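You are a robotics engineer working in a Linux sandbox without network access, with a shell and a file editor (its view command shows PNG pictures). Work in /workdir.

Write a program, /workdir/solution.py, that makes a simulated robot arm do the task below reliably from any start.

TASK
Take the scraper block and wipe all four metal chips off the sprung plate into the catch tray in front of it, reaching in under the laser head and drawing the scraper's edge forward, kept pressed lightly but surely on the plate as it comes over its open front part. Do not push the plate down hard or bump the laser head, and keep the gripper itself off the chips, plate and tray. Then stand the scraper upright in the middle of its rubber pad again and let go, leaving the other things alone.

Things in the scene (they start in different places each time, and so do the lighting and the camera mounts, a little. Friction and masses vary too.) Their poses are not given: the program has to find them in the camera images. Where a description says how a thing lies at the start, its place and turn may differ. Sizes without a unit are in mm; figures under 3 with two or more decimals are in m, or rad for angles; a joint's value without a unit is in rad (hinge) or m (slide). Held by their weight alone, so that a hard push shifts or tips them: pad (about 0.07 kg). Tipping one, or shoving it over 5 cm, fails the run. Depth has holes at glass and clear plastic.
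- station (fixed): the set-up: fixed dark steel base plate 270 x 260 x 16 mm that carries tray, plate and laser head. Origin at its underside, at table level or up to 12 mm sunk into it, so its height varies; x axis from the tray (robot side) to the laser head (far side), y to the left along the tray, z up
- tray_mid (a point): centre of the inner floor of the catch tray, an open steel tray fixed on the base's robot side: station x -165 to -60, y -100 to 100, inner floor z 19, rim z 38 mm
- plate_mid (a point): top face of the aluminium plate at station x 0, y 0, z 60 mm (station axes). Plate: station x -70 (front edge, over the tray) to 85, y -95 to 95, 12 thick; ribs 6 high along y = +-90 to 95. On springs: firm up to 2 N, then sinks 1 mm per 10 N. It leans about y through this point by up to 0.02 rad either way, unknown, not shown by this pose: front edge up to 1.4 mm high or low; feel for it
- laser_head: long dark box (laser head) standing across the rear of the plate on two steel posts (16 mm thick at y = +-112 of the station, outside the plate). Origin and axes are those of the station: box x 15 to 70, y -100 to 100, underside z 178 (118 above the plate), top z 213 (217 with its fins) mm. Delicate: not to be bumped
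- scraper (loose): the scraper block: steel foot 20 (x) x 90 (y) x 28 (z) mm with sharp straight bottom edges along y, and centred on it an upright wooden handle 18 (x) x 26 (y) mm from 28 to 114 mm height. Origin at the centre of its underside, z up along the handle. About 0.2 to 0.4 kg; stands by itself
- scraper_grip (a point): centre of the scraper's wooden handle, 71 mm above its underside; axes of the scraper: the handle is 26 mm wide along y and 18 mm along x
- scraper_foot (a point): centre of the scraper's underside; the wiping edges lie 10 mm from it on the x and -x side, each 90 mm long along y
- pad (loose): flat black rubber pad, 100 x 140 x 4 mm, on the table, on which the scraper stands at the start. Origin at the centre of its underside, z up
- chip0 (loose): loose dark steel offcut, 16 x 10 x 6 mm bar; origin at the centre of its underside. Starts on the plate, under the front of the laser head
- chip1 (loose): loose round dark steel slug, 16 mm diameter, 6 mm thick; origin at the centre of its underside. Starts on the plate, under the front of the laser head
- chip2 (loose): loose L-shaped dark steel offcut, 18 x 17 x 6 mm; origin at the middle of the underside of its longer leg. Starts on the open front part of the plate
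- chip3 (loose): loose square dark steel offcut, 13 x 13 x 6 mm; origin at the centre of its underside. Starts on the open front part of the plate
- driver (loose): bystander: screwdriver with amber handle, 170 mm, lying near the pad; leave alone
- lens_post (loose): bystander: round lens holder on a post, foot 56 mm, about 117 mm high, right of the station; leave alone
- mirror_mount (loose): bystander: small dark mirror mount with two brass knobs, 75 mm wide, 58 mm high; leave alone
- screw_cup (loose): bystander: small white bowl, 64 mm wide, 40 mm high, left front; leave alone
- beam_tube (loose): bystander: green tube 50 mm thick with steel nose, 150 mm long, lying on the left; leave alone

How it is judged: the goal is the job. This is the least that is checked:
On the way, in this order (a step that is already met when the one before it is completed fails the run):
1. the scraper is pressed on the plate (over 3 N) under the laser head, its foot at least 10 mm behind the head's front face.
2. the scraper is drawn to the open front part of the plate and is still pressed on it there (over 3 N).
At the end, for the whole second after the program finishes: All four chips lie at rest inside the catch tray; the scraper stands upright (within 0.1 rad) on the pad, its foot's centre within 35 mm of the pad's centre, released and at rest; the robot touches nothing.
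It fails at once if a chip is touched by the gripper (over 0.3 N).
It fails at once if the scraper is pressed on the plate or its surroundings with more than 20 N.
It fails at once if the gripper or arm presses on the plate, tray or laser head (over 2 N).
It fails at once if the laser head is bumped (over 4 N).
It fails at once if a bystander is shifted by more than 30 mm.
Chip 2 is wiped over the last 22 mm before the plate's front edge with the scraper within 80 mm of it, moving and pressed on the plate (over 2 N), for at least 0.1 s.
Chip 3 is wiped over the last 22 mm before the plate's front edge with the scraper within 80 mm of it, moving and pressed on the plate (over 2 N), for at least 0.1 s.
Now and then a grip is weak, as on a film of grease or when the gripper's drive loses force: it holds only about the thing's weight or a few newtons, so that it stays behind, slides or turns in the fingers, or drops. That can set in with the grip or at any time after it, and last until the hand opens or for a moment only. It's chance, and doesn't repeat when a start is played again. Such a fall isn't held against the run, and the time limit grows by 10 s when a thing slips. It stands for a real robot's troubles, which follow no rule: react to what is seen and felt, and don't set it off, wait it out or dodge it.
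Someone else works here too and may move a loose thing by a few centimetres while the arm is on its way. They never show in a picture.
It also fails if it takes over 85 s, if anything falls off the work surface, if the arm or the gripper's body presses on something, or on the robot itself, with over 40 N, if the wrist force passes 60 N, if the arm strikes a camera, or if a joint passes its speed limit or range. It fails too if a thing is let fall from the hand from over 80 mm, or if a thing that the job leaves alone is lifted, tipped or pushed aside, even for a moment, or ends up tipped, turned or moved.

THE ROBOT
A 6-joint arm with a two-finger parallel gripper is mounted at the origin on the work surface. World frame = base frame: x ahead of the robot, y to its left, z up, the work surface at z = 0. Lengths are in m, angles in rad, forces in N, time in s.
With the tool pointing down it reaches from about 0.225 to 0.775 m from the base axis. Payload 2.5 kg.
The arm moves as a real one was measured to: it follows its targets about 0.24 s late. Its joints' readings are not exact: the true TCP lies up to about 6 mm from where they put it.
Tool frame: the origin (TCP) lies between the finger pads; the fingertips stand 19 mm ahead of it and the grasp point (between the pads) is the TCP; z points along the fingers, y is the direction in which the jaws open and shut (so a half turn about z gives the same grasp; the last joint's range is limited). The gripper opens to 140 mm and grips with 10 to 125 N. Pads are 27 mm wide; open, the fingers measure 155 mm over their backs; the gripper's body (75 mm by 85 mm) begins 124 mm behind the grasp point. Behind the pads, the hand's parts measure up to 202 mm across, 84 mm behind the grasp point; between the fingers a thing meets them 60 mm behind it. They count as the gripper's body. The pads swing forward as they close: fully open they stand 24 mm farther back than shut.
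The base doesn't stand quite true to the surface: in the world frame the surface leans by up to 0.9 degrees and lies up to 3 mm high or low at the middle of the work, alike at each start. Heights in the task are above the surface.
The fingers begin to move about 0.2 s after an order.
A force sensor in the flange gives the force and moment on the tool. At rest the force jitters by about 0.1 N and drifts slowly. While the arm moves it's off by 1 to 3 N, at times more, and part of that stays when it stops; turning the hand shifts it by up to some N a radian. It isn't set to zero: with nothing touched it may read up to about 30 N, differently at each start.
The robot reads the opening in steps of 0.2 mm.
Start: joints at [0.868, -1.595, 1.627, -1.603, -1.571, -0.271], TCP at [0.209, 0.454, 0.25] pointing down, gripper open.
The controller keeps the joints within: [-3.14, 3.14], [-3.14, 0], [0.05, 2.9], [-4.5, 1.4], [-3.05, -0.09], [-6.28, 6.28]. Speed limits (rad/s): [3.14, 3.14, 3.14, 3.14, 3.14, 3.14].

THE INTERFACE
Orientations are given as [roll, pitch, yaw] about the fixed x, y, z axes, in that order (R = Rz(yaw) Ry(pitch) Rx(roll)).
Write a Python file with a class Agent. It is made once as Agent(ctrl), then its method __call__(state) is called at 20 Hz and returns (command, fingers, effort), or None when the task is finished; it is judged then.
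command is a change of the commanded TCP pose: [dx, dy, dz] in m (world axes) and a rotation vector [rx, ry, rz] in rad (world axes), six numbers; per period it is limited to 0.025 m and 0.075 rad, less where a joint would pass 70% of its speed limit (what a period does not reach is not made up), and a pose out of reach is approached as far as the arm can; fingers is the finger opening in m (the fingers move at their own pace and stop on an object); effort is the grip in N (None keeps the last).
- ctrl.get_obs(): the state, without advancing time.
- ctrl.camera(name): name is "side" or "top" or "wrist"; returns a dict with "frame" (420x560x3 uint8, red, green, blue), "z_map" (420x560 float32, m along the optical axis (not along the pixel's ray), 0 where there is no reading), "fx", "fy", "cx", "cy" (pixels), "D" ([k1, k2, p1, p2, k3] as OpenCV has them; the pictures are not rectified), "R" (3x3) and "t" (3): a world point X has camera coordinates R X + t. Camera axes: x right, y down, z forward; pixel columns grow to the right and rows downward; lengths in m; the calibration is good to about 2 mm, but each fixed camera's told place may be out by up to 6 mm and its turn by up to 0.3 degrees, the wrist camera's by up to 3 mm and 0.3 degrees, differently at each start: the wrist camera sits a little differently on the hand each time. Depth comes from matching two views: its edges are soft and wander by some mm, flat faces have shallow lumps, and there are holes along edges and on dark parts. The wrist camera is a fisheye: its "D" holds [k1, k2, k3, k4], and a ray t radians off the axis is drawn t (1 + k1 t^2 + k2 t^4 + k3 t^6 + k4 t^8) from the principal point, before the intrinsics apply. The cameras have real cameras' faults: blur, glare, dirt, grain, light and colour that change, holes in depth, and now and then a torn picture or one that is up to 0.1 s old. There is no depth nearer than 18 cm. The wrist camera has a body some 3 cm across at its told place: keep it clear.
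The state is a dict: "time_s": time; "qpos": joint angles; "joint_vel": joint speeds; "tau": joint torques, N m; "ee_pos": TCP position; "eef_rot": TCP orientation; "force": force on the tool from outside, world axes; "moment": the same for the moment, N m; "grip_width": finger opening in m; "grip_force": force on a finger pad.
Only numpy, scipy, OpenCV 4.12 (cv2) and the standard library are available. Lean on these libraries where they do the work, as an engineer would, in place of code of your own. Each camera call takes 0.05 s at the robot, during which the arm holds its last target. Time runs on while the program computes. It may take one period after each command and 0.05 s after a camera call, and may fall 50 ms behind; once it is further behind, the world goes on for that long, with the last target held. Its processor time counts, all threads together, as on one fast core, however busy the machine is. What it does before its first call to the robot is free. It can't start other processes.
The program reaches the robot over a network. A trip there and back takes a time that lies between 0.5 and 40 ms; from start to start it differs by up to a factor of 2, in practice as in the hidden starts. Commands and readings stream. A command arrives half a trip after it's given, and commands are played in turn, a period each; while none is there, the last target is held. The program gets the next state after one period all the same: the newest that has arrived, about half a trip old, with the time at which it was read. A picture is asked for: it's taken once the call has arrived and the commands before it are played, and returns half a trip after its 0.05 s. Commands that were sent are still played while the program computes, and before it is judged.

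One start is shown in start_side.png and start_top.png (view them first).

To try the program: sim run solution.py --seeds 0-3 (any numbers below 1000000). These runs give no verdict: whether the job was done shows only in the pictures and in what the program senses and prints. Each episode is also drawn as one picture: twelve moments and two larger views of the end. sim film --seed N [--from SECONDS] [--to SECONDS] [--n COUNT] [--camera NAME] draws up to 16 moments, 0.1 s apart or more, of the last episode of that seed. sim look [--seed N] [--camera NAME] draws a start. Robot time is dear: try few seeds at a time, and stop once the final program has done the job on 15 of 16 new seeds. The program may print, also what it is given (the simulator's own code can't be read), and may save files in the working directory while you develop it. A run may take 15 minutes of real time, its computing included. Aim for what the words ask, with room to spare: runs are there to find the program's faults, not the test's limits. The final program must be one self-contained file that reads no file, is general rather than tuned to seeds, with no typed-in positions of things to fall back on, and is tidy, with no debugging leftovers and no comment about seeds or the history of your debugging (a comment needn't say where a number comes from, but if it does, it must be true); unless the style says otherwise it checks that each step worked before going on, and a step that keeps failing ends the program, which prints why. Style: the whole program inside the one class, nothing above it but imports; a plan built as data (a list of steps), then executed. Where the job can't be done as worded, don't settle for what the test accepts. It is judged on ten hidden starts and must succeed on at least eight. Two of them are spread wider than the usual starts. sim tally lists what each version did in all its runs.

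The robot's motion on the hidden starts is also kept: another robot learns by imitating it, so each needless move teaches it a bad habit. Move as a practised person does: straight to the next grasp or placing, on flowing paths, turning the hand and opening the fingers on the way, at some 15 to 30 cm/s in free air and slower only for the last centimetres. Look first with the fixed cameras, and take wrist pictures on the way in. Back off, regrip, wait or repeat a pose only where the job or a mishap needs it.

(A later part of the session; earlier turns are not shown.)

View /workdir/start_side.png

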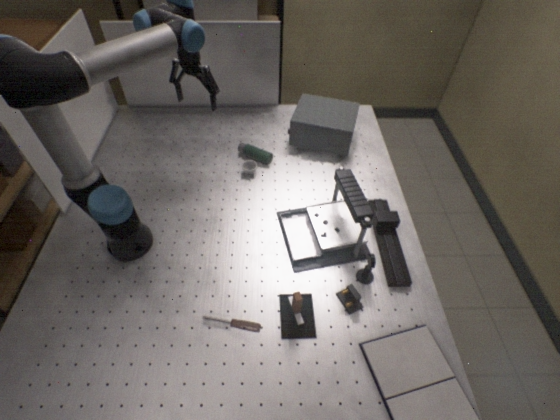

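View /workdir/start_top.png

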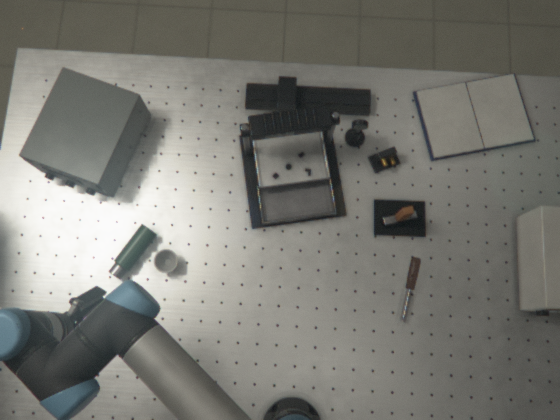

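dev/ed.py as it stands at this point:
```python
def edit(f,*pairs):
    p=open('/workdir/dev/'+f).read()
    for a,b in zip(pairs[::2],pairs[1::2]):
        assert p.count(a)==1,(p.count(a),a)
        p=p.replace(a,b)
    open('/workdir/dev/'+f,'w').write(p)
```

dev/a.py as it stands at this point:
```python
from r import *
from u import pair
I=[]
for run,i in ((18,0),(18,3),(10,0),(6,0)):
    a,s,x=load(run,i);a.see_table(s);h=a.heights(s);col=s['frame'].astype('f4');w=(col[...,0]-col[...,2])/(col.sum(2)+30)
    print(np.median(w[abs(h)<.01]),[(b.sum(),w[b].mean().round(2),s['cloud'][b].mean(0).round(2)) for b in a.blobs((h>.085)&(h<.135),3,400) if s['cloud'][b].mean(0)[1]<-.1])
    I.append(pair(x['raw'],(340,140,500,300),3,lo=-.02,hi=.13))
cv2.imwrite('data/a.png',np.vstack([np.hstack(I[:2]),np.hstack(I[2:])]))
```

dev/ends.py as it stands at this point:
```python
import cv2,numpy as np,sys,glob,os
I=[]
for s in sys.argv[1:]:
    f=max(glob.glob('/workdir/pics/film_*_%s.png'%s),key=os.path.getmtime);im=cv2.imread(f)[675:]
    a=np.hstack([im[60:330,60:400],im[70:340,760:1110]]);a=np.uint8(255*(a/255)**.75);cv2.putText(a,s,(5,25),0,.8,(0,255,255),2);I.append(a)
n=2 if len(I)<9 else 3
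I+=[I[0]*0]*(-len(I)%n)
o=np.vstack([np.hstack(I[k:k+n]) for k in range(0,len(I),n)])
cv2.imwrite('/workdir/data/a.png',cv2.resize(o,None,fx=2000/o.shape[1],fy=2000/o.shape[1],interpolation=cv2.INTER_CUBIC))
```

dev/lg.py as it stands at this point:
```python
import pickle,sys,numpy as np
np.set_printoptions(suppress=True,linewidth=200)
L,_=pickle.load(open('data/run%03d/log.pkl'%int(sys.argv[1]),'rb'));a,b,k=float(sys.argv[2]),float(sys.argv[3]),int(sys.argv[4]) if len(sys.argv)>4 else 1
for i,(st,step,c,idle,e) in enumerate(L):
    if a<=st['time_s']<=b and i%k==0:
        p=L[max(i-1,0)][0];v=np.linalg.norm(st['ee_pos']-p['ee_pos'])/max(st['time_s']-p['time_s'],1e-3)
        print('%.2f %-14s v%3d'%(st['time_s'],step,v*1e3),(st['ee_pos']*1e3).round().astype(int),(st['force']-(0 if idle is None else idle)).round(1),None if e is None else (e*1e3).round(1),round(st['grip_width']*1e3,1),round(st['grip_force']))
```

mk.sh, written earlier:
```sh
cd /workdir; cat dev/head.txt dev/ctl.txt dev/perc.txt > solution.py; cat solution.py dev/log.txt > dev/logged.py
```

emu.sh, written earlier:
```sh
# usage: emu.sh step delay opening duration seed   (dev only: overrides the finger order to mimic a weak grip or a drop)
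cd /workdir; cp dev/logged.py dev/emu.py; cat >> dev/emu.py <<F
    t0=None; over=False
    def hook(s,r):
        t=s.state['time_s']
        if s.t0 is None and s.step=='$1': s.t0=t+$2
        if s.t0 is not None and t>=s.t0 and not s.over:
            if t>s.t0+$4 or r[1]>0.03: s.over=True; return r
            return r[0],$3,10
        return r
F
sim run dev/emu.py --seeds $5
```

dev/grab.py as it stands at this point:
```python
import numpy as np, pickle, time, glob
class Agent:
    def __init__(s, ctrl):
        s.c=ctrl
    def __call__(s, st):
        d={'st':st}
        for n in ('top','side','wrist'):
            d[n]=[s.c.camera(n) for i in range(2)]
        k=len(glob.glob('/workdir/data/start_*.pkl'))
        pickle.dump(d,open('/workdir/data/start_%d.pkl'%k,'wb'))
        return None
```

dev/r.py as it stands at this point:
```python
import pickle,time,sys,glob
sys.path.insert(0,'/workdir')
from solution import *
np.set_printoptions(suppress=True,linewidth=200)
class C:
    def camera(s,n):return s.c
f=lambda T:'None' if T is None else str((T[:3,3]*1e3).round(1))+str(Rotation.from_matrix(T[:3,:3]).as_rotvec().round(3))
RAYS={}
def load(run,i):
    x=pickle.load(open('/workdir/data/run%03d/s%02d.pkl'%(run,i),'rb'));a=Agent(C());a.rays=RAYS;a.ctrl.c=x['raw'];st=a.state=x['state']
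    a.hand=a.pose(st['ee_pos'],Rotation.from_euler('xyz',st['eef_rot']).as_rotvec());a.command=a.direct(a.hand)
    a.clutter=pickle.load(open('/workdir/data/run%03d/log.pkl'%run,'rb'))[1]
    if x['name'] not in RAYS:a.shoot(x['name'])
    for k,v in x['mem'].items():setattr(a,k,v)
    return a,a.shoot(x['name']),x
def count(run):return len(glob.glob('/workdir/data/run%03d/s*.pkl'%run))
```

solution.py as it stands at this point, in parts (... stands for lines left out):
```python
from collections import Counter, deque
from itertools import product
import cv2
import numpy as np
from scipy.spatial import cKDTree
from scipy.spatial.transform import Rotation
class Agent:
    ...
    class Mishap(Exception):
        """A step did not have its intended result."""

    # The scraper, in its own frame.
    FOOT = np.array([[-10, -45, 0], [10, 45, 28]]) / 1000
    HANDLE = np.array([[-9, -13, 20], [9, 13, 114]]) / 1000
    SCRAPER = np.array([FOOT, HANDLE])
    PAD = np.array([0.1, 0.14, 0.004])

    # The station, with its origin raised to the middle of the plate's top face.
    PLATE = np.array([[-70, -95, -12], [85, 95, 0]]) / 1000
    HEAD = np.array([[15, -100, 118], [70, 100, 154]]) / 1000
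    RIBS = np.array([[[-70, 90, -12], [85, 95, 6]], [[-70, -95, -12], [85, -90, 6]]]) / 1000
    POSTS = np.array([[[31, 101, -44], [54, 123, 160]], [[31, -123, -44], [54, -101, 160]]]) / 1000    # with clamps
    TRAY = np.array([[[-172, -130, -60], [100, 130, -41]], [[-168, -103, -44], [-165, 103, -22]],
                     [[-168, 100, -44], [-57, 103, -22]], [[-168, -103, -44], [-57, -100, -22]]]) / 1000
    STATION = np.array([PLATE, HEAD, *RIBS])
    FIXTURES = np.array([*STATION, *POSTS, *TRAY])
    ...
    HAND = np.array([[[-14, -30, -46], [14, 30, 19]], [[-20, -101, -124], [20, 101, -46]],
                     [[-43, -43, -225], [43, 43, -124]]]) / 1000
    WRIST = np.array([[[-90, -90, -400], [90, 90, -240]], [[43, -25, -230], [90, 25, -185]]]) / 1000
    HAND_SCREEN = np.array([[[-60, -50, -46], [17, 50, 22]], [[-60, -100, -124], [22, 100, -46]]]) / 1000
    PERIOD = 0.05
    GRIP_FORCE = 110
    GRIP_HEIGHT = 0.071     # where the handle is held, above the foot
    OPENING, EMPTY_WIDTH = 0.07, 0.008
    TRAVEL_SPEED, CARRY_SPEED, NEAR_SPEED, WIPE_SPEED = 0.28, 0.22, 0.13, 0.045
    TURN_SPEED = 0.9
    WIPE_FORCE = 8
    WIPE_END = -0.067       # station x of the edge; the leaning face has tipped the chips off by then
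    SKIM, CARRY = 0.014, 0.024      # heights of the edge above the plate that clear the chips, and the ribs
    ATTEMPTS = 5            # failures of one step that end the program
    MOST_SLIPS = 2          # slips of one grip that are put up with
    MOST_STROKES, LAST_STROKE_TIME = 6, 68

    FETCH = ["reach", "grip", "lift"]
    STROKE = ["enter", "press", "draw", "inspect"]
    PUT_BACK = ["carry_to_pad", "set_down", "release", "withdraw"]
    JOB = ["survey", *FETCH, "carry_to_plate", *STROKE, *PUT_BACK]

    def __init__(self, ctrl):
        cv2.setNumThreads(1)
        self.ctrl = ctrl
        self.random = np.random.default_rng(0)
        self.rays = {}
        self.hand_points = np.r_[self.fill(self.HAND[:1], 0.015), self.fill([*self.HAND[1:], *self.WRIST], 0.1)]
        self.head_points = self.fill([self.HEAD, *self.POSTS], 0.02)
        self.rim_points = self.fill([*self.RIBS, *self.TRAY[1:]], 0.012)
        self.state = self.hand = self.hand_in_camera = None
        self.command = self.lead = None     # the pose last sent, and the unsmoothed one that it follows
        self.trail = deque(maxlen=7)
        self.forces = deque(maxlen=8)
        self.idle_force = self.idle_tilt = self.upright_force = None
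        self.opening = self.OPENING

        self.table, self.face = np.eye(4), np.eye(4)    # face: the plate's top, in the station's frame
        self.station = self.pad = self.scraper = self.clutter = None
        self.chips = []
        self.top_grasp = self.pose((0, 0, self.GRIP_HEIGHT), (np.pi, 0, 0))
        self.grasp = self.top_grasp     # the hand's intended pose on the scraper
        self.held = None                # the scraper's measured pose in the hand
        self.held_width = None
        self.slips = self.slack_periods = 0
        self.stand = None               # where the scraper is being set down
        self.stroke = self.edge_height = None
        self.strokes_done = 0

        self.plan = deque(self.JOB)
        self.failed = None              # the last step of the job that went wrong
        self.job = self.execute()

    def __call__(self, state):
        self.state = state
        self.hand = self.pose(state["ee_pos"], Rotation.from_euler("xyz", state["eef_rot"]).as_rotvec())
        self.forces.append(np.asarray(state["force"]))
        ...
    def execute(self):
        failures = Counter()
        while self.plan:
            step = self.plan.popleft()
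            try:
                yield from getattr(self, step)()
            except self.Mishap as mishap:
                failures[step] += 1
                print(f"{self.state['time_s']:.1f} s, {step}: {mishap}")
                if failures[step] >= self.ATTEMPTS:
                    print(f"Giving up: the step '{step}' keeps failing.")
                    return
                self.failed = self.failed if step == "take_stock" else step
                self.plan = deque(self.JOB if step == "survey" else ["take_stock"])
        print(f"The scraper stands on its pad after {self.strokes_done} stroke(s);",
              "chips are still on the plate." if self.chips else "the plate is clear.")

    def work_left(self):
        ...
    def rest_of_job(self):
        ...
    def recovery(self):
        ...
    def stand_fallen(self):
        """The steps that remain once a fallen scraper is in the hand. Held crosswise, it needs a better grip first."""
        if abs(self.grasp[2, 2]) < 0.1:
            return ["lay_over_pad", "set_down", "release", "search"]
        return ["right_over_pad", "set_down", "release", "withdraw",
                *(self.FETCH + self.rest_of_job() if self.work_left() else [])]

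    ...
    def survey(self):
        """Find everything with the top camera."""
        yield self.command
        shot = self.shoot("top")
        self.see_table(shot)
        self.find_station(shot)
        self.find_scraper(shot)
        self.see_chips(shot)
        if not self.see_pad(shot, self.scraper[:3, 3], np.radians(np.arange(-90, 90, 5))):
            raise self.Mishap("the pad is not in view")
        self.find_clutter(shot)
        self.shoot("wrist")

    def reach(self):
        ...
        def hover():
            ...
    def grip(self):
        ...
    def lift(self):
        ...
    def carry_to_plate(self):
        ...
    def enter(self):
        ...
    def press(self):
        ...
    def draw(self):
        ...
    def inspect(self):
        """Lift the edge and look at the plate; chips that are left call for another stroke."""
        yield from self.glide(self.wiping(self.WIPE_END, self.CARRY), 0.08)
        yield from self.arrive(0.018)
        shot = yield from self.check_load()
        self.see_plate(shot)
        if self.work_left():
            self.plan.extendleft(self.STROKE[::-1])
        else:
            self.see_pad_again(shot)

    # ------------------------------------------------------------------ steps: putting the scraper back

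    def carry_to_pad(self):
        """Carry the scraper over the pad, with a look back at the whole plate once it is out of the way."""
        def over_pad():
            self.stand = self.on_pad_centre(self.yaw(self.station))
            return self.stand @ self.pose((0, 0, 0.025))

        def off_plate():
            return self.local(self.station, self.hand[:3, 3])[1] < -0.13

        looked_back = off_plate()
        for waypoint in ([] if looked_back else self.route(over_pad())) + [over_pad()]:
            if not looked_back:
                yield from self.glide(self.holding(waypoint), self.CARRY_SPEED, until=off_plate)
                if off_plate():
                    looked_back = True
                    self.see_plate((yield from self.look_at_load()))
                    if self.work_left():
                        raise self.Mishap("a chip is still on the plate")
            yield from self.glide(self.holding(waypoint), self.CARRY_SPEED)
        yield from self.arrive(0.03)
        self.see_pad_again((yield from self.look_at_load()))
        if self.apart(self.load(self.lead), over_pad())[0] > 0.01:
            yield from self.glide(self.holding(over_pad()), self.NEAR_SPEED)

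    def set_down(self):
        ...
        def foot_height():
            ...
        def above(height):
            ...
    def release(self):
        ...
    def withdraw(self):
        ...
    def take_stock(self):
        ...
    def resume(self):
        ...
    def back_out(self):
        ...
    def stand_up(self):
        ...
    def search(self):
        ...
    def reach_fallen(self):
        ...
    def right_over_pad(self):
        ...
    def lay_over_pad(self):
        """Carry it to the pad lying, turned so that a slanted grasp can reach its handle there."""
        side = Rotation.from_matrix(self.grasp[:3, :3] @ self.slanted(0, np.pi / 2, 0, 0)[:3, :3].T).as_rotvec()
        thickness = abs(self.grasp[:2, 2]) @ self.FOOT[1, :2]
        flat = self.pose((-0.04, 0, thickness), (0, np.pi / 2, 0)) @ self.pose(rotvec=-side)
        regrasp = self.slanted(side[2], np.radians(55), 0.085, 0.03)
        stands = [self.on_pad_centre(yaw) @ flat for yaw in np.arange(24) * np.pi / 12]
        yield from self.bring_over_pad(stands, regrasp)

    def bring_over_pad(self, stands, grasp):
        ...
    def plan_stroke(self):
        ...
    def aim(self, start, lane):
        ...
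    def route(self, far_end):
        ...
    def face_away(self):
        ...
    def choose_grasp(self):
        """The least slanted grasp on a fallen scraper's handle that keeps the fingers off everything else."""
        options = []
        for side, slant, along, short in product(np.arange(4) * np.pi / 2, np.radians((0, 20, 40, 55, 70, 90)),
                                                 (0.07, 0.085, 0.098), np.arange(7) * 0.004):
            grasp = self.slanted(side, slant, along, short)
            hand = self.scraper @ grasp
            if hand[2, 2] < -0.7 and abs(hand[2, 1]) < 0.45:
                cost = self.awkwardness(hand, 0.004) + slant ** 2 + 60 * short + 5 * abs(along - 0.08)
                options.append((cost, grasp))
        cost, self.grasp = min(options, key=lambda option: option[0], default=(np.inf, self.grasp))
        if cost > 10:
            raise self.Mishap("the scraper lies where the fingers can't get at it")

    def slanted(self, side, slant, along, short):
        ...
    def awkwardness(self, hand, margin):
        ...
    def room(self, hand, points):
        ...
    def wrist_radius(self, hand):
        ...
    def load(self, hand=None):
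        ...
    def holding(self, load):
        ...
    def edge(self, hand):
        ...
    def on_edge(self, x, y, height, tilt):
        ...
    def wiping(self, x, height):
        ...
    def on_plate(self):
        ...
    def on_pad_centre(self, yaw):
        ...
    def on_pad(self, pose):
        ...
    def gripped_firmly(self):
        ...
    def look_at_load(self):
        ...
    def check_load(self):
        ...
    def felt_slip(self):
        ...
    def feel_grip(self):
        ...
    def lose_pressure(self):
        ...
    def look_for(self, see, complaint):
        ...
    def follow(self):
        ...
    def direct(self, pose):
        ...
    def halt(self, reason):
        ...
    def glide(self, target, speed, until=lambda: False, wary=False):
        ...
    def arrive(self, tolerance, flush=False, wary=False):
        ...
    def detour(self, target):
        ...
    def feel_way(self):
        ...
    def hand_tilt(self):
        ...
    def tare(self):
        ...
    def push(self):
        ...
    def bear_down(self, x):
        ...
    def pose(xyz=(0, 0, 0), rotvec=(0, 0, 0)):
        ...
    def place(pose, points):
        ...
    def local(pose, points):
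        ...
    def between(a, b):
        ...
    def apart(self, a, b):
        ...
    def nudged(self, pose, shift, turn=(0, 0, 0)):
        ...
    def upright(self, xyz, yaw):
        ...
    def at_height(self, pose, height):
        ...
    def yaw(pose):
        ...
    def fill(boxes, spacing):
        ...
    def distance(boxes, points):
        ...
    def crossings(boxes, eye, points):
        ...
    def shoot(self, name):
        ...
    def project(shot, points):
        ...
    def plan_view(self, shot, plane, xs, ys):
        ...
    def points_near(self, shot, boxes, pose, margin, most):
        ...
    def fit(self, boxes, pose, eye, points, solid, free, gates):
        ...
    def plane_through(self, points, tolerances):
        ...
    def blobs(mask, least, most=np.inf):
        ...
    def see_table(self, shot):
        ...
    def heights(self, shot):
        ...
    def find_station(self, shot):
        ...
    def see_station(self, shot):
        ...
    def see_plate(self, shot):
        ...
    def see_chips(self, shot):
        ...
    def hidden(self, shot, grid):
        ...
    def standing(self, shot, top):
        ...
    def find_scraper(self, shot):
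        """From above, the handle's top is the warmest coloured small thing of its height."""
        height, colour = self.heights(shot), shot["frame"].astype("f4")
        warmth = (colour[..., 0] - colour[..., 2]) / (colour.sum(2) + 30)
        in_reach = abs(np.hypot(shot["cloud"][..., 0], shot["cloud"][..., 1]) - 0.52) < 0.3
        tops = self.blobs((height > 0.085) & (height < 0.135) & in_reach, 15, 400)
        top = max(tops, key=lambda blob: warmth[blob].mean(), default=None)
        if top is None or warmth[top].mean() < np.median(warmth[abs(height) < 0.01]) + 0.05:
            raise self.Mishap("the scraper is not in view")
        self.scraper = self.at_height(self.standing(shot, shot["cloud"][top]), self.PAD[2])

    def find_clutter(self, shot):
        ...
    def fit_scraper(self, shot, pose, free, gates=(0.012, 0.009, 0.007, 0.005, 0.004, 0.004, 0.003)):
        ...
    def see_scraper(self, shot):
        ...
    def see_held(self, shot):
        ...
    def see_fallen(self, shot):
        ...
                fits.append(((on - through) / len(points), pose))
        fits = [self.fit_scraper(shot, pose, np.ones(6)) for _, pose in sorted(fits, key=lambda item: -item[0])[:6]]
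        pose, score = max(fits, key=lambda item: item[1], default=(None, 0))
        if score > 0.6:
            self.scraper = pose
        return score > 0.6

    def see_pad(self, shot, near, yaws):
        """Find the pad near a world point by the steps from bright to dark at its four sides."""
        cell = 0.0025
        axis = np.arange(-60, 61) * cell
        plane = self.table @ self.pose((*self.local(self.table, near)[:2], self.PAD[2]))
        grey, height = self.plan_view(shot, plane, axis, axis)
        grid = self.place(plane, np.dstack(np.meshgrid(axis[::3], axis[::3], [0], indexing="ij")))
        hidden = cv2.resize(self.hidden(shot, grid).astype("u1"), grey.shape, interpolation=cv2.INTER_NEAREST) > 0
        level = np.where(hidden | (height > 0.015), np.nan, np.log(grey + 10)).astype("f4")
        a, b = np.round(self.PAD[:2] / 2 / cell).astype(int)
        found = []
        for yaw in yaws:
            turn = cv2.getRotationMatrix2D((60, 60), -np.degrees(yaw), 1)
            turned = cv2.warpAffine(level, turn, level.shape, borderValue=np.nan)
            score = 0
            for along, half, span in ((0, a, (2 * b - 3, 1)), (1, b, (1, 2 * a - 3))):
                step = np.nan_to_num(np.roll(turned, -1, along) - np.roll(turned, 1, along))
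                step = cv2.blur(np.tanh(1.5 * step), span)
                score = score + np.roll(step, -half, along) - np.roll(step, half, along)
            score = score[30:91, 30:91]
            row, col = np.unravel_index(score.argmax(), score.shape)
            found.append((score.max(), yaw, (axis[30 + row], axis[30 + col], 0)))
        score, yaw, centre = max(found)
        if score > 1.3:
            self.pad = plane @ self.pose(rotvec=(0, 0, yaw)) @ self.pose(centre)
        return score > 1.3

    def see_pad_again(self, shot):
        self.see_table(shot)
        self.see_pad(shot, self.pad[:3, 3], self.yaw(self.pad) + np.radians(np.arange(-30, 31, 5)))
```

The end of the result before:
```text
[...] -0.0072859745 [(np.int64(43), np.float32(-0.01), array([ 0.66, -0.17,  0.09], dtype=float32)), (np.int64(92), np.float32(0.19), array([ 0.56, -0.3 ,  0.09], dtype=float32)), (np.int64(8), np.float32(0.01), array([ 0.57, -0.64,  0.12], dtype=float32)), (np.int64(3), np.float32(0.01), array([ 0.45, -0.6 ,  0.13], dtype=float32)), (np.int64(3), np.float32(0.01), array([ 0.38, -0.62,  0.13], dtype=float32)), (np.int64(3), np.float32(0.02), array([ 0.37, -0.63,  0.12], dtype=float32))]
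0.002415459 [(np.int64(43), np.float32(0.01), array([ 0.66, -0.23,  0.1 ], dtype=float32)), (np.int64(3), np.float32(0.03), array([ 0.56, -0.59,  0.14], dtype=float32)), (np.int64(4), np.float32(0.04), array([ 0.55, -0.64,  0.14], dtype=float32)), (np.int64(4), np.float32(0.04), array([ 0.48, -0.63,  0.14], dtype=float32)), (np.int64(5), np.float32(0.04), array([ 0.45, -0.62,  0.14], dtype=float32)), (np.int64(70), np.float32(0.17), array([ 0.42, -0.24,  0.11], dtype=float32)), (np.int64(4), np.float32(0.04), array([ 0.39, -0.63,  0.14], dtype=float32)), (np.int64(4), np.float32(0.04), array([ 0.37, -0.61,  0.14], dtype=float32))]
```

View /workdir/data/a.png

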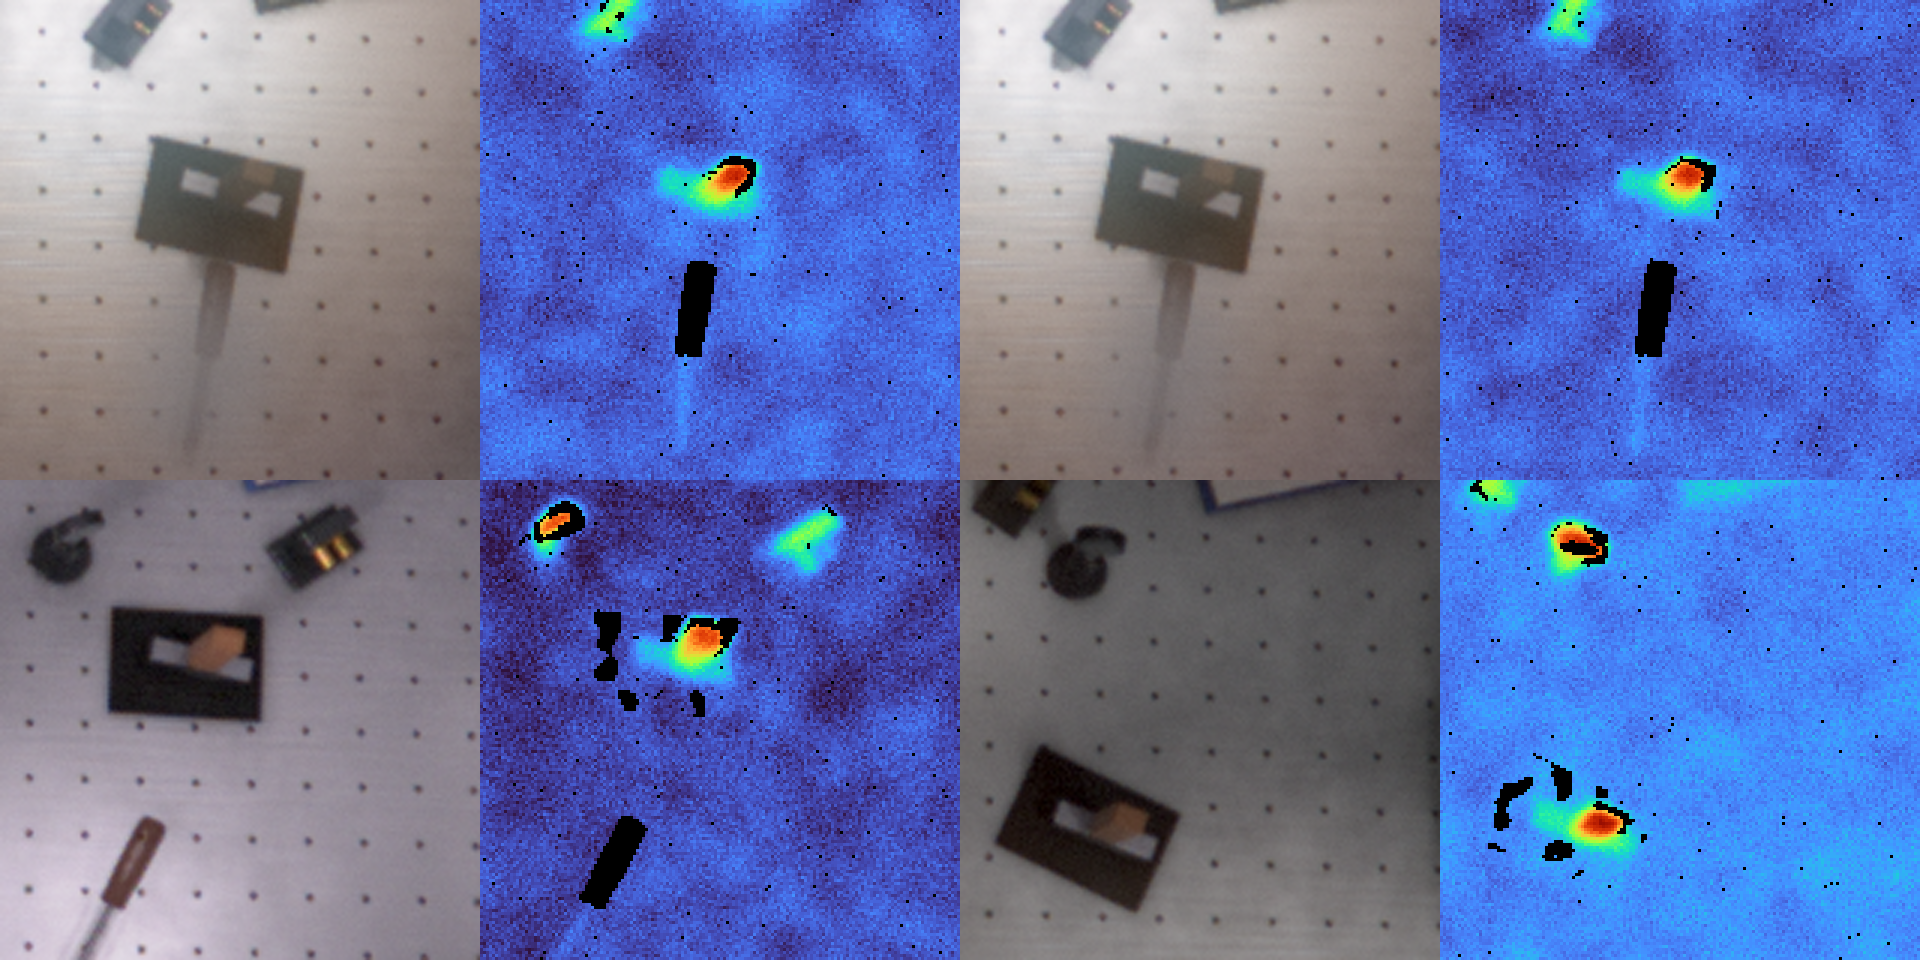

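```bash
cd /workdir; cat > dev/e8.py <<'E'
from ed import edit
edit('perc.txt',
'''        """From above, the handle's top is the warmest coloured small thing of its height."""''',
'''        """Of the small things as high as the handle, the scraper is the one on the pad, and is the warmest coloured."""''',
"""        tops = self.blobs((height > 0.085) & (height < 0.135) & in_reach, 15, 400)
        top = max(tops, key=lambda blob: warmth[blob].mean(), default=None)
        if top is None or warmth[top].mean() < np.median(warmth[abs(height) < 0.01]) + 0.05:
            raise self.Mishap("the scraper is not in view")
        self.scraper = self.at_height(self.standing(shot, shot["cloud"][top]), self.PAD[2])
""","""        found = []
        for blob in self.blobs((height > 0.08) & (height < 0.135) & in_reach, 12, 400):
            top = shot["cloud"][blob & (height > np.median(height[blob]))]
            if self.distance(self.FIXTURES, self.local(self.station, top))[0].min() < 0.03:
                continue
            score, pad = self.fit_pad(shot, top.mean(0), np.radians(np.arange(-90, 90, 5)))
            outside = np.max(abs(self.local(pad, top.mean(0))[:2]) - self.PAD[:2] / 2)
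            if score > self.PAD_SCORE and outside < 0.02:
                found.append((score + 5 * warmth[blob].mean() - 20 * outside, top, pad))
        if not found:
            raise self.Mishap("no scraper is seen standing on a pad")
        _, top, self.pad = max(found, key=lambda item: item[0])
        self.scraper = self.at_height(self.standing(shot, top), self.PAD[2])
""",
'''    def see_pad(self, shot, near, yaws):
        """Find the pad near a world point by the steps from bright to dark at its four sides."""''',
'''    def fit_pad(self, shot, near, yaws):
        """A score, up to 1 for each side that steps from bright to dark, and the pose of a pad near a world point."""''',
"np.tanh(1.5 * step)","np.tanh(3 * step)",
"""        if score > 1.3:
            self.pad = plane @ self.pose(rotvec=(0, 0, yaw)) @ self.pose(centre)
        return score > 1.3
""","""        return score, plane @ self.pose(rotvec=(0, 0, yaw)) @ self.pose(centre)
""",
"""    def see_pad_again(self, shot):
        self.see_table(shot)
        self.see_pad(shot, self.pad[:3, 3], self.yaw(self.pad) + np.radians(np.arange(-30, 31, 5)))
""","""    def see_pad(self, shot):
        self.see_table(shot)
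        score, pad = self.fit_pad(shot, self.pad[:3, 3], self.yaw(self.pad) + np.radians(np.arange(-30, 31, 5)))
        if score > self.PAD_SCORE:
            self.pad = pad
""")
edit('head.txt',"    PAD = np.array([0.1, 0.14, 0.004])\n","    PAD = np.array([0.1, 0.14, 0.004])\n    PAD_SCORE = 1.7     # the least outline, in whole sides, that counts as the pad\n")
edit('ctl.txt',
'''        """Find everything with the top camera."""
        yield self.command
        shot = self.shoot("top")
''','''        """Find everything with a fixed camera: the top one, and at a retry the other."""
        yield self.command
        shot = self.shoot(("top", "side")[self.failures["survey"] % 2])
''',
"""        if not self.see_pad(shot, self.scraper[:3, 3], np.radians(np.arange(-90, 90, 5))):
            raise self.Mishap("the pad is not in view")
""","",
"        failures = Counter()\n","",
"                failures[step] += 1","                self.failures[step] += 1",
"if failures[step] >=","if self.failures[step] >=",
"        self.plan = deque(self.JOB)\n","        self.plan = deque(self.JOB)\n        self.failures = Counter()\n",
"self.see_pad_again(shot)","self.see_pad(shot)","self.see_pad_again((","self.see_pad((",
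"if abs(self.grasp[2, 2]) < 0.1:","if self.grasp[2, 2] > -0.1:",
"""        side = Rotation.from_matrix(self.grasp[:3, :3] @ self.slanted(0, np.pi / 2, 0, 0)[:3, :3].T).as_rotvec()
        thickness = abs(self.grasp[:2, 2]) @ self.FOOT[1, :2]
        flat = self.pose((-0.04, 0, thickness), (0, np.pi / 2, 0)) @ self.pose(rotvec=-side)
        regrasp = self.slanted(side[2], np.radians(55), 0.085, 0.03)
""","""        side = np.arctan2(self.grasp[1, 2], self.grasp[0, 2])
        depth = abs(np.array([np.cos(side), np.sin(side)])) @ self.FOOT[1, :2]
        flat = self.pose((-0.04, 0, depth), (0, np.pi / 2, 0)) @ self.pose(rotvec=(0, 0, -side))
        regrasp = self.slanted(side, np.radians(55), 0.085, 0.03)
""",
"""np.radians((0, 20, 40, 55, 70, 90)),
                                                 (0.07, 0.085, 0.098)""","""np.radians((0, 20, 40, 55, 70, 90, 110)),
                                                 (0.055, 0.07, 0.085, 0.098)""",
"""            hand = self.scraper @ grasp
            if hand[2, 2] < -0.7 and abs(hand[2, 1]) < 0.45:
""","""            hand = self.scraper @ grasp
            if hand[2, 2] < -0.7 and abs(hand[2, 1]) < 0.45 and (along > 0.06 or slant > 1):
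""")
E
cd dev; python e8.py; cd ..; sh dev/mk.sh; cat > dev/a.py <<'E'
from r import *
def survey(c,st,name):
    a=Agent(C());a.rays=RAYS;a.ctrl.c=c;a.state=st;t=time.time();s=a.shoot(name);o=a.fit_pad;sc=[]
    def fp(*k):r=o(*k);sc.append(round(float(r[0]),1));return r
    a.fit_pad=fp
    try:a.see_table(s);a.find_station(s);a.find_scraper(s);a.see_chips(s);a.find_clutter(s)
    except a.Mishap as e:print(name,e,sc);return
    print(name,sc,(a.station[:3,3]*1e3).round(),round(a.yaw(a.station),2),(a.scraper[:2,3]*1e3).round(),round(a.yaw(a.scraper),2),(a.pad[:2,3]*1e3).round(),len(a.chips),len(a.route(a.scraper)),'%.2f'%(time.time()-t))
for k in range(8):
    d=pickle.load(open('data/start_%d.pkl'%k,'rb'))
    for n in('top','side'):survey(d[n][0],d['st'],n)
for run in list(range(1,13))+[17,18]:
    x=pickle.load(open('data/run%03d/s00.pkl'%run,'rb'));survey(x['raw'],x['state'],'top')
for run in list(range(1,12))+[17]:
    o=[]
    for i in range(count(run)):
        x=pickle.load(open('data/run%03d/s%02d.pkl'%(run,i),'rb'))
        if x['step'] in('inspect','carry_to_pad'):
            a,s,x=load(run,i);a.see_table(s);sc,p=a.fit_pad(s,a.pad[:3,3],a.yaw(a.pad)+np.radians(np.arange(-30,31,5)));o.append('%.1f(%d)'%(sc,np.linalg.norm((p-a.pad)[:2,3])*1e3))
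    print(run,*o)
a,s,x=load(16,count(16)-2);a.see_fallen(s);a.choose_grasp();print(f(a.grasp))
E
OMP_NUM_THREADS=1 OPENBLAS_NUM_THREADS=1 python dev/a.py
```

```text
top [1.0, 1.0, 3.8, 0.6] [599. 131.  50.] -0.15 [ 462. -297.] -0.17 [ 459. -301.] 4 1 0.21
side [0.6, 0.7, 1.0, 3.6] [588. 133.  37.] -0.13 [ 461. -304.] -0.35 [ 454. -303.] 3 2 0.20
top [0.8, 1.0, 0.4, 3.7, 1.0] [589.  83.  60.] -0.12 [ 428. -170.] -0.17 [ 435. -179.] 4 1 0.19
side [0.7, 0.6, 0.9, 3.2] [586.  88.  54.] -0.14 [ 432. -177.] -0.32 [ 436. -179.] 2 1 0.16
top [1.5, 0.9, 3.7] [665. 116.  49.] -0.16 [ 469. -243.] 0.51 [ 478. -241.] 4 1 0.16
side [0.6, 0.4, 0.8, 3.4] [666. 122.  41.] -0.17 [ 471. -247.] 0.51 [ 480. -239.] 4 2 0.17
top [0.9, 3.5, 0.6] [626. 174.  53.] -0.14 [ 526. -165.] 0.58 [ 521. -168.] 4 1 0.13
side [0.8, 0.8, 3.3, 1.2] [627. 177.  55.] -0.18 [ 528. -172.] 0.65 [ 523. -168.] 3 2 0.20
top [0.9, 3.7] [617. 176.  59.] 0.01 [ 529. -158.] 0.29 [ 534. -160.] 4 1 0.17
side [0.7, 0.9, 3.4, 0.8] [619. 178.  54.] -0.01 [ 537. -160.] 0.3 [ 537. -160.] 4 1 0.21
top [0.8, 0.9, 0.3, 3.6] [646.  85.  53.] 0.14 [ 430. -161.] 0.07 [ 417. -169.] 4 1 0.22
side [0.6, 0.5, 3.3, 0.8] [635.  93.  49.] 0.19 [ 421. -161.] 0.11 [ 406. -169.] 4 2 0.20
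top [1.0, 0.9, 0.9, 3.7] [655. 247.  45.] 0.17 [ 560. -300.] -0.2 [ 557. -293.] 4 1 0.18
side [0.4, 0.8, 0.9, 3.6] [650. 251.  54.] 0.17 [ 558. -291.] -0.35 [ 556. -286.] 4 1 0.18
top [0.6, 0.8, 2.9] [531. -27.  42.] 0.22 [ 420. -369.] -0.01 [ 428. -356.] 4 1 0.15
side [0.4, 0.5, 0.8, 1.0, 3.7] [536. -32.  57.] 0.21 [ 426. -375.] -0.01 [ 435. -362.] 4 1 0.19
top [0.8, 1.0, 0.9, 3.6] [589.  85.  59.] -0.14 [ 429. -172.] -0.23 [ 436. -181.] 4 1 0.15
top [0.9, 0.5, 3.7] [665. 115.  49.] -0.16 [ 468. -240.] 0.52 [ 478. -242.] 4 1 0.14
top [0.7, 0.7, 3.6, 0.5] [651. 150.  60.] -0.03 [ 376. -310.] -0.17 [ 383. -298.] 4 1 0.14
top [0.9, 0.9, 1.0, 3.5] [626. 174.  53.] -0.11 [ 524. -169.] 0.53 [ 521. -168.] 4 1 0.15
top [0.6, 0.9, 0.9, 3.7, 0.5] [588. 231.  57.] -0.06 [ 408. -311.] 0.16 [ 400. -312.] 4 1 0.16
top [1.0, 1.4, 3.8] [629. 114.  54.] 0.15 [ 420. -241.] -0.35 [ 427. -238.] 4 1 0.13
top [0.9, 3.5, 0.6] [590.  71.  54.] -0.02 [ 421. -324.] 0.28 [ 415. -310.] 4 1 0.13
top [0.8, 1.0, 0.9, 0.3, 3.5] [646.  89.  53.] 0.14 [ 430. -160.] 0.12 [ 415. -169.] 4 1 0.16
top [0.7, 0.8, 0.7, 2.9] [531. -28.  43.] 0.21 [ 419. -364.] -0.06 [ 427. -357.] 4 1 0.13
top [0.9, 0.9, 0.9, 3.7] [656. 245.  45.] 0.18 [ 560. -300.] -0.25 [ 560. -293.] 4 1 0.13
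top [1.1, 0.7, 3.7] [563.  41.  51.] 0.04 [ 407. -306.] -0.1 [ 406. -307.] 4 1 0.12
top [0.9, 0.6, 3.5] [664. 159.  52.] -0.13 [ 450. -114.] -0.42 [ 431. -115.] 4 1 0.15
top [0.8, 1.2, 0.7, 0.7, 2.9] [675. 148.  47.] 0.12 [ 404. -189.] 0.51 [ 399. -205.] 4 1 0.24
top [0.6, 0.7, 0.7, 2.8, 0.4] [691.  46.  42.] -0.09 [ 543. -315.] -0.25 [ 538. -316.] 4 1 0.20
1 0.9(3) 2.0(4) 1.9(3) 1.5(0) 2.0(5)
2 2.8(5) 3.5(7) 3.6(5) 1.9(2) 2.1(5)
3 3.8(12) 3.6(12) 3.7(12) 0.3(74) 1.9(5)
4 2.9(13) 3.3(12) 3.3(12) 2.2(2) 2.0(5)
5 3.9(10) 3.9(11) 3.9(11) 2.6(3) 2.0(7)
6 1.4(5) 1.6(5) 1.6(7) 0.1(79) 2.0(7)
7 2.2(5) 2.7(7) 2.7(7) 1.4(3) 1.7(2)
8 0.5(60) 1.5(5) 1.5(5) 0.4(79) 1.8(3)
9 0.9(15) 2.5(10) 2.5(10) 1.5(7) 1.8(2)
10 4.0(11) 3.9(11) 3.9(11) 1.8(5) 1.9(7)
11 2.1(9) 1.0(3) 1.4(5) 0.7(3) 1.8(5)
17 2.1(12) 3.5(9) 0.1(90) 1.7(3)
[-16.   0.  55.][ 2.221 -0.     2.221]
```

```bash
cd /workdir; cat > dev/e9.py <<'E'
from ed import edit
edit('head.txt',"    PAD_SCORE = 1.7     # the least outline, in whole sides, that counts as the pad\n","")
edit('perc.txt',"score > self.PAD_SCORE and outside","score > 2 and outside","        if score > self.PAD_SCORE:\n","        if score > 1.3:     # the hand hides part of it\n")
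E
cd dev; python e9.py; cd ..; sh dev/mk.sh; sh dev/emu.sh carry_to_plate 0.7 0.032 0.4 21; sh dev/emu.sh lift 0 0.027 99 23; sh dev/emu.sh carry_to_pad 0.3 0.0259 99 24; python dev/ends.py 21 23 24
```

View /workdir/data/a.png

```text
seed 21: ran (55.49 s, 0.38 s of it while the program computed)
  peaks (forces smoothed over 0.04 s; joint_speed as a share of its limit): {'wrist_N': 12.39, 'joint_speed': 0.46}
  printed:
    /workdir/data/run019
      4.0-4.5 grip held [-0.3  0.6 71.4] [ 0.002 -0.002  0.001]
    6.4 s, carry_to_plate: the fingers have lost their force
    6.5 s, take_stock: the scraper dropped
      6.5-6.5 take_stock ['search']
      6.5-7.8 search [-115. -192.  -38.] [1.   0.01 0.  ]
      7.8-11.9 reach_fallen [-112. -184.  -47.] [1.   0.01 0.  ]
      11.9-12.3 grip held [-86.1   1.   16.2] [-0.013 -1.586  0.011]
      16.5-18.5 set_down h 0.0 F 6.8
      18.8-20.7 search [-235. -292.  -41.] [ 1.   -0.04 -0.01]
      20.7-25.0 reach_fallen [-232. -289.  -45.] [ 1.   -0.06  0.  ]
      25.0-25.4 grip held [-70.2  -1.   70. ] [-1.451 -0.053  2.771]
      26.0-29.4 right_over_pad [-196. -292.  -13.] [0.02 0.01 1.  ]
      29.4-31.2 set_down h -0.9 F 7.1
      31.5-32.4 withdraw off [0.1 0.4 4.9]
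      34.8-35.3 grip held [ 0.8  1.5 70.9] [ 0.001  0.001 -0.003]
      37.7-39.2 enter {'start': 0.044, 'lane': -0.023, 'tilts': [0.611, 0.611]} chips [[-51, -32, -32, -13], [-44, -32, -30, -13], [-43, -28, 36, 52], [-4, 12, -1, 12], [18, 32, -59, -43]]
      39.2-40.9 press h -1.5
      40.9-43.8 draw Fz 5.2..9.0 |F|max 9.4 h -2.2
      43.8-44.2 inspect held [ 3.7  1.6 70.9] [-0.001  0.027 -0.002]
      44.2-45.4 enter {'start': -0.016, 'lane': 0.023, 'tilts': [0.524, 0.524]} chips [[-43, -28, 37, 53]]
      45.4-47.0 press h -0.9
      47.0-48.5 draw Fz 5.6..8.7 |F|max 9.2 h -1.5
      48.5-49.0 inspect held [ 4.9  1.3 70.8] [-0.001  0.039  0.004]
      49.0-51.1 carry_to_pad held [ 4.8  1.3 70.8] [-0.003  0.039  0.006]
      51.1-52.9 set_down h -0.8 F 9.4
      53.2-54.1 withdraw off [ 0.7 -0.9 -0.6]
    The scraper stands on its pad after 2 stroke(s); the plate is clear.
seed 21 drawn, picture: /workdir/pics/film_29_21.png
1 run
seed 23: ran (31.85 s, 0.16 s of it while the program computed)
  peaks (forces smoothed over 0.04 s; joint_speed as a share of its limit): {'wrist_N': 7.33, 'joint_speed': 0.35}
  printed:
    /workdir/data/run020
      4.9-5.4 grip held [-0.3  0.4 71.3] [-0.001 -0.002  0.011]
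    6.0 s: the scraper slipped 4 mm, 0.04 rad
    6.1 s, carry_to_plate: the fingers have lost their force
      6.1-6.4 take_stock ['stand_up', 'set_down', 'release', 'reach']
      6.4-6.4 stand_up [-114. -368.  -14.] [ 0.   -0.04  1.  ]
    7.2 s: the scraper slipped 7 mm, 0.06 rad
      6.4-9.1 set_down h -2.9 F 1.3
      9.8-10.3 grip held [ 0.2  0.9 71.2] [0.    0.003 0.015]
      13.0-14.4 enter {'start': 0.03, 'lane': -0.016, 'tilts': [0.524, 0.524]} chips [[-51, -30, -32, -15], [-8, 5, 3, 18], [2, 18, -50, -37], [10, 26, 40, 57]]
      14.4-15.9 press h -0.9
      15.9-18.5 draw Fz 5.3..9.0 |F|max 9.2 h -2.0
      18.5-19.0 inspect held [ 1.8  2.3 71.1] [0.001 0.018 0.006]
      19.0-20.5 enter {'start': 0.037, 'lane': 0.025, 'tilts': [0.576, 0.576]} chips [[11, 25, 40, 55]]
      20.5-22.0 press h -0.7
      22.0-24.8 draw Fz 5.3..8.7 |F|max 9.1 h -1.6
      24.8-25.2 inspect held [ 3.1  1.  71. ] [-0.002  0.03   0.009]
      25.2-27.5 carry_to_pad held [ 3.2  1.2 71. ] [-0.002  0.029  0.011]
      27.5-29.2 set_down h -0.9 F 7.6
      29.5-30.4 withdraw off [-0.1 -0.4 -1. ]
    The scraper stands on its pad after 2 stroke(s); the plate is clear.
seed 23 drawn, picture: /workdir/pics/film_30_23.png
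1 run
seed 24: ran (28.02 s, 0.08 s of it while the program computed)
  peaks (forces smoothed over 0.04 s; joint_speed as a share of its limit): {'wrist_N': 17.76, 'joint_speed': 0.43}
  printed:
    /workdir/data/run021
      4.8-5.3 grip held [ 0.  -1.  71.5] [-0.003  0.001  0.001]
      8.3-9.8 enter {'start': 0.044, 'lane': -0.038, 'tilts': [0.628, 0.628]} chips [[-52, -38, 41, 56], [-32, -14, -46, -29], [-8, 8, 16, 33], [18, 32, -65, -51]]
      9.8-11.3 press h -1.0
      11.3-14.2 draw Fz 4.6..9.7 |F|max 10.0 h -1.8
      14.2-14.7 inspect held [ 1.5 -0.7 71.4] [0.003 0.017 0.   ]
      14.7-16.3 enter {'start': 0.024, 'lane': 0.026, 'tilts': [0.524, 0.524]} chips [[-50, -36, 43, 56], [-7, 12, 18, 33]]
      16.3-17.9 press h -0.8
      17.9-20.3 draw Fz 5.6..8.4 |F|max 8.6 h -1.5
      20.3-20.8 inspect held [ 2.6 -2.7 71.3] [0.004 0.028 0.   ]
    22.0 s: the scraper slipped 25 mm, 0.43 rad
      20.8-23.5 carry_to_pad held [-18.6  -1.2  67.5] [ 0.072 -0.363 -0.014]
      23.5-25.4 set_down h 3.8 F 4.0
      25.7-26.6 withdraw off [ 2.4 -0.1 -2.9]
    The scraper stands on its pad after 2 stroke(s); the plate is clear.
seed 24 drawn, picture: /workdir/pics/film_31_24.png
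1 run
```

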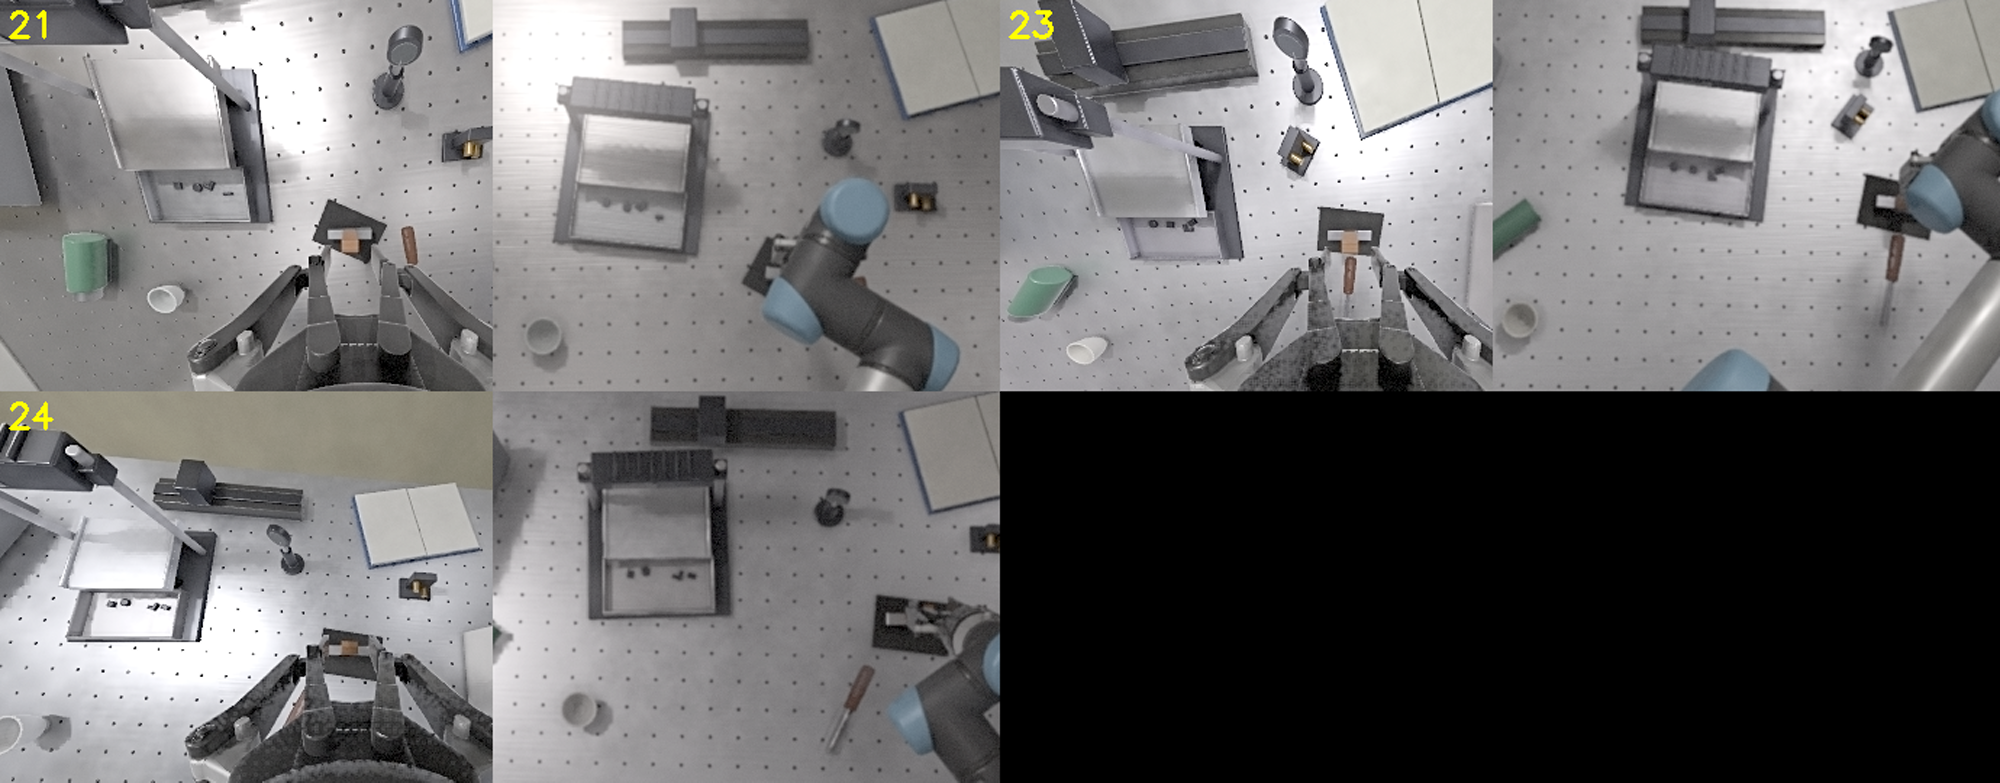

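```bash
cd /workdir; python dev/lg.py 21 20.9 25.6 1 | awk '$1<22.3 || NR%3==0'
```

```text
20.92 carry_to_pad   v 54 [589 179 136] [ 0.2  0.3 -0.4] [-67.4  25.7  13.2] 24.6 110
20.97 carry_to_pad   v 44 [589 179 138] [ 0.7 -0.6  0.1] [-67.3  25.7  15.4] 24.6 110
21.02 carry_to_pad   v 37 [589 179 140] [-0.7  0.4 -0.8] [-67.3  25.4  17.2] 24.6 110
21.07 carry_to_pad   v 36 [589 178 141] [ 0.2  1.4 -0.7] [-67.5  24.5  18.8] 24.6 110
21.12 carry_to_pad   v 44 [589 176 143] [-0.4  1.8 -0.8] [-68.   22.8  20. ] 24.6 110
21.17 carry_to_pad   v 60 [589 174 144] [ 0.1  1.7 -0.8] [-68.7  19.9  20.9] 25.1 72
21.22 carry_to_pad   v 83 [589 170 145] [ 0.1  1.6 -0.2] [-69.7  15.9  21.5] 25.1 72
21.27 carry_to_pad   v109 [589 164 145] [-0.4  1.5 -2. ] [-71.   10.4  21.7] 25.1 72
21.32 carry_to_pad   v136 [589 157 146] [ 0.7  2.1 -0.8] [-72.6   3.6  21.7] 25.1 72
21.37 carry_to_pad   v161 [590 149 146] [ 1.   1.5 -0.4] [-74.5  -4.5  21.6] 26.0 7
21.42 carry_to_pad   v180 [590 140 147] [-0.5  1.3  0.2] [-76.6 -13.5  21.4] 26.0 4
21.47 carry_to_pad   v193 [590 131 147] [-0.3  1.9  0.4] [-78.9 -23.2  21.2] 26.0 4
21.52 carry_to_pad   v203 [589 120 147] [1.  0.1 0.1] [-81.5 -33.4  21. ] 26.0 4
21.57 carry_to_pad   v209 [589 110 148] [1.5 1.5 0.5] [-84.2 -43.8  20.7] 26.0 4
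21.62 carry_to_pad   v214 [589  99 148] [-0.7  0.8 -0.2] [-87.  -54.5  20.6] 26.0 4
21.67 carry_to_pad   v217 [589  88 149] [0.7 0.3 0.5] [-89.9 -65.3  20.5] 26.0 4
21.72 carry_to_pad   v219 [589  77 149] [-0.7  0.7 -0.2] [-92.8 -76.2  20.5] 26.0 4
21.77 carry_to_pad   v220 [589  66 149] [ 1.   0.7 -0.3] [-95.8 -87.2  20.5] 26.0 4
21.82 carry_to_pad   v221 [588  55 150] [1.1 1.7 0.3] [-98.8 -98.2  20.6] 26.0 4
21.87 carry_to_pad   v221 [588  44 150] [ 0.4 -0.6  0.9] [-101.8 -109.2   20.7] 26.0 4
21.92 carry_to_pad   v222 [588  33 151] [0.2 0.8 0.8] [-104.9 -120.2   20.9] 26.0 4
21.97 carry_to_pad   v222 [587  22 151] [0.5 0.7 1.6] [-131.5 -132.    29.6] 26.0 4
22.07 carry_to_pad   v217 [586  -1 151] [ 2.6 -1.4  0.7] [-137.7 -155.3   31.1] 26.0 4
22.12 carry_to_pad   v181 [585 -10 152] [1.  0.3 0.5] [-140.2 -164.3   31.5] 26.0 4
22.18 carry_to_pad   v169 [584 -19 151] [1.5 1.8 1.2] [-142.6 -172.6   31.7] 26.0 4
22.23 carry_to_pad   v175 [583 -28 151] [1.2 1.2 1. ] [-145.1 -181.1   31.6] 26.0 4
22.27 carry_to_pad   v184 [582 -37 151] [1.8 1.4 0.5] [-147.5 -190.1   31.2] 26.0 4
22.43 carry_to_pad   v206 [576 -66 147] [ 1.3  1.5 -0.7] [-155.  -218.9   27.4] 26.0 4
22.57 carry_to_pad   v213 [569 -96 142] [ 1.4  0.9 -0.9] [-162.1 -249.    21.2] 26.0 4
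22.73 carry_to_pad   v215 [ 561 -127  137] [ 1.5  1.6 -0.2] [-168.9 -279.5   14.1] 26.0 4
22.88 carry_to_pad   v216 [ 553 -158  131] [0.2 0.2 1.4] [-175.5 -310.1    7. ] 26.0 4
23.02 carry_to_pad   v216 [ 545 -189  126] [0.4 1.7 0.7] [-182.  -340.8   -0.1] 26.0 4
23.18 carry_to_pad   v216 [ 537 -220  120] [0.5 1.9 0.1] [-188.5 -371.5   -7. ] 26.0 4
23.32 carry_to_pad   v210 [ 529 -250  114] [-0.7 -0.1  0.2] [-194.9 -401.9  -13.6] 26.0 4
23.48 set_down       v161 [ 521 -276  110] [-0.4 -0.4 -1. ] [-197.  -427.6  -18.7] 26.0 4
23.69 set_down       v 54 [ 516 -296  106] [ 1.5  1.  -0.2] [-201.5 -447.1  -22.3] 26.0 4
23.84 set_down       v 21 [ 514 -300  105] [0.6 0.6 0.4] [-202.6 -451.   -23.9] 26.0 4
23.99 set_down       v 25 [ 514 -301  102] [ 1.   0.9 -0.3] [-203.2 -452.1  -27. ] 26.0 4
24.14 set_down       v 34 [ 514 -301   97] [ 0.2  0.6 -0.8] [-204.1 -452.5  -31.8] 26.0 4
24.29 set_down       v 37 [ 514 -301   91] [ 0.5  0.7 -0.1] [-204.9 -452.6  -37.3] 26.0 4
24.44 set_down       v 29 [ 513 -301   87] [0.1 1.6 0.2] [-205.6 -452.6  -42.2] 26.0 4
24.65 set_down       v  5 [ 514 -301   84] [-1.   1.3 14.1] [-208.8 -454.4  -45.1] 26.0 10
24.80 set_down       v  2 [ 514 -301   84] [-2.9  1.  15.3] [-208.3 -454.5  -45.4] 26.0 12
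24.95 set_down       v  3 [ 514 -302   84] [-2.1 -1.5 13.3] [-207.4 -454.3  -45.7] 26.0 9
25.10 set_down       v  2 [ 515 -302   83] [ 1.5 -2.6 -4.8] [-206.5 -454.   -45.8] 26.0 6
25.25 set_down       v  5 [ 515 -302   83] [ 1.5 -2.3 -0.3] [-205.8 -454.1  -46.3] 26.0 7
25.40 release        v  4 [ 516 -302   83] [ 0.9 -3.7  5.2] None 26.0 11
25.55 release        v  4 [ 516 -302   83] [ 3.2 -3.3 -2.9] None 26.0 7
```

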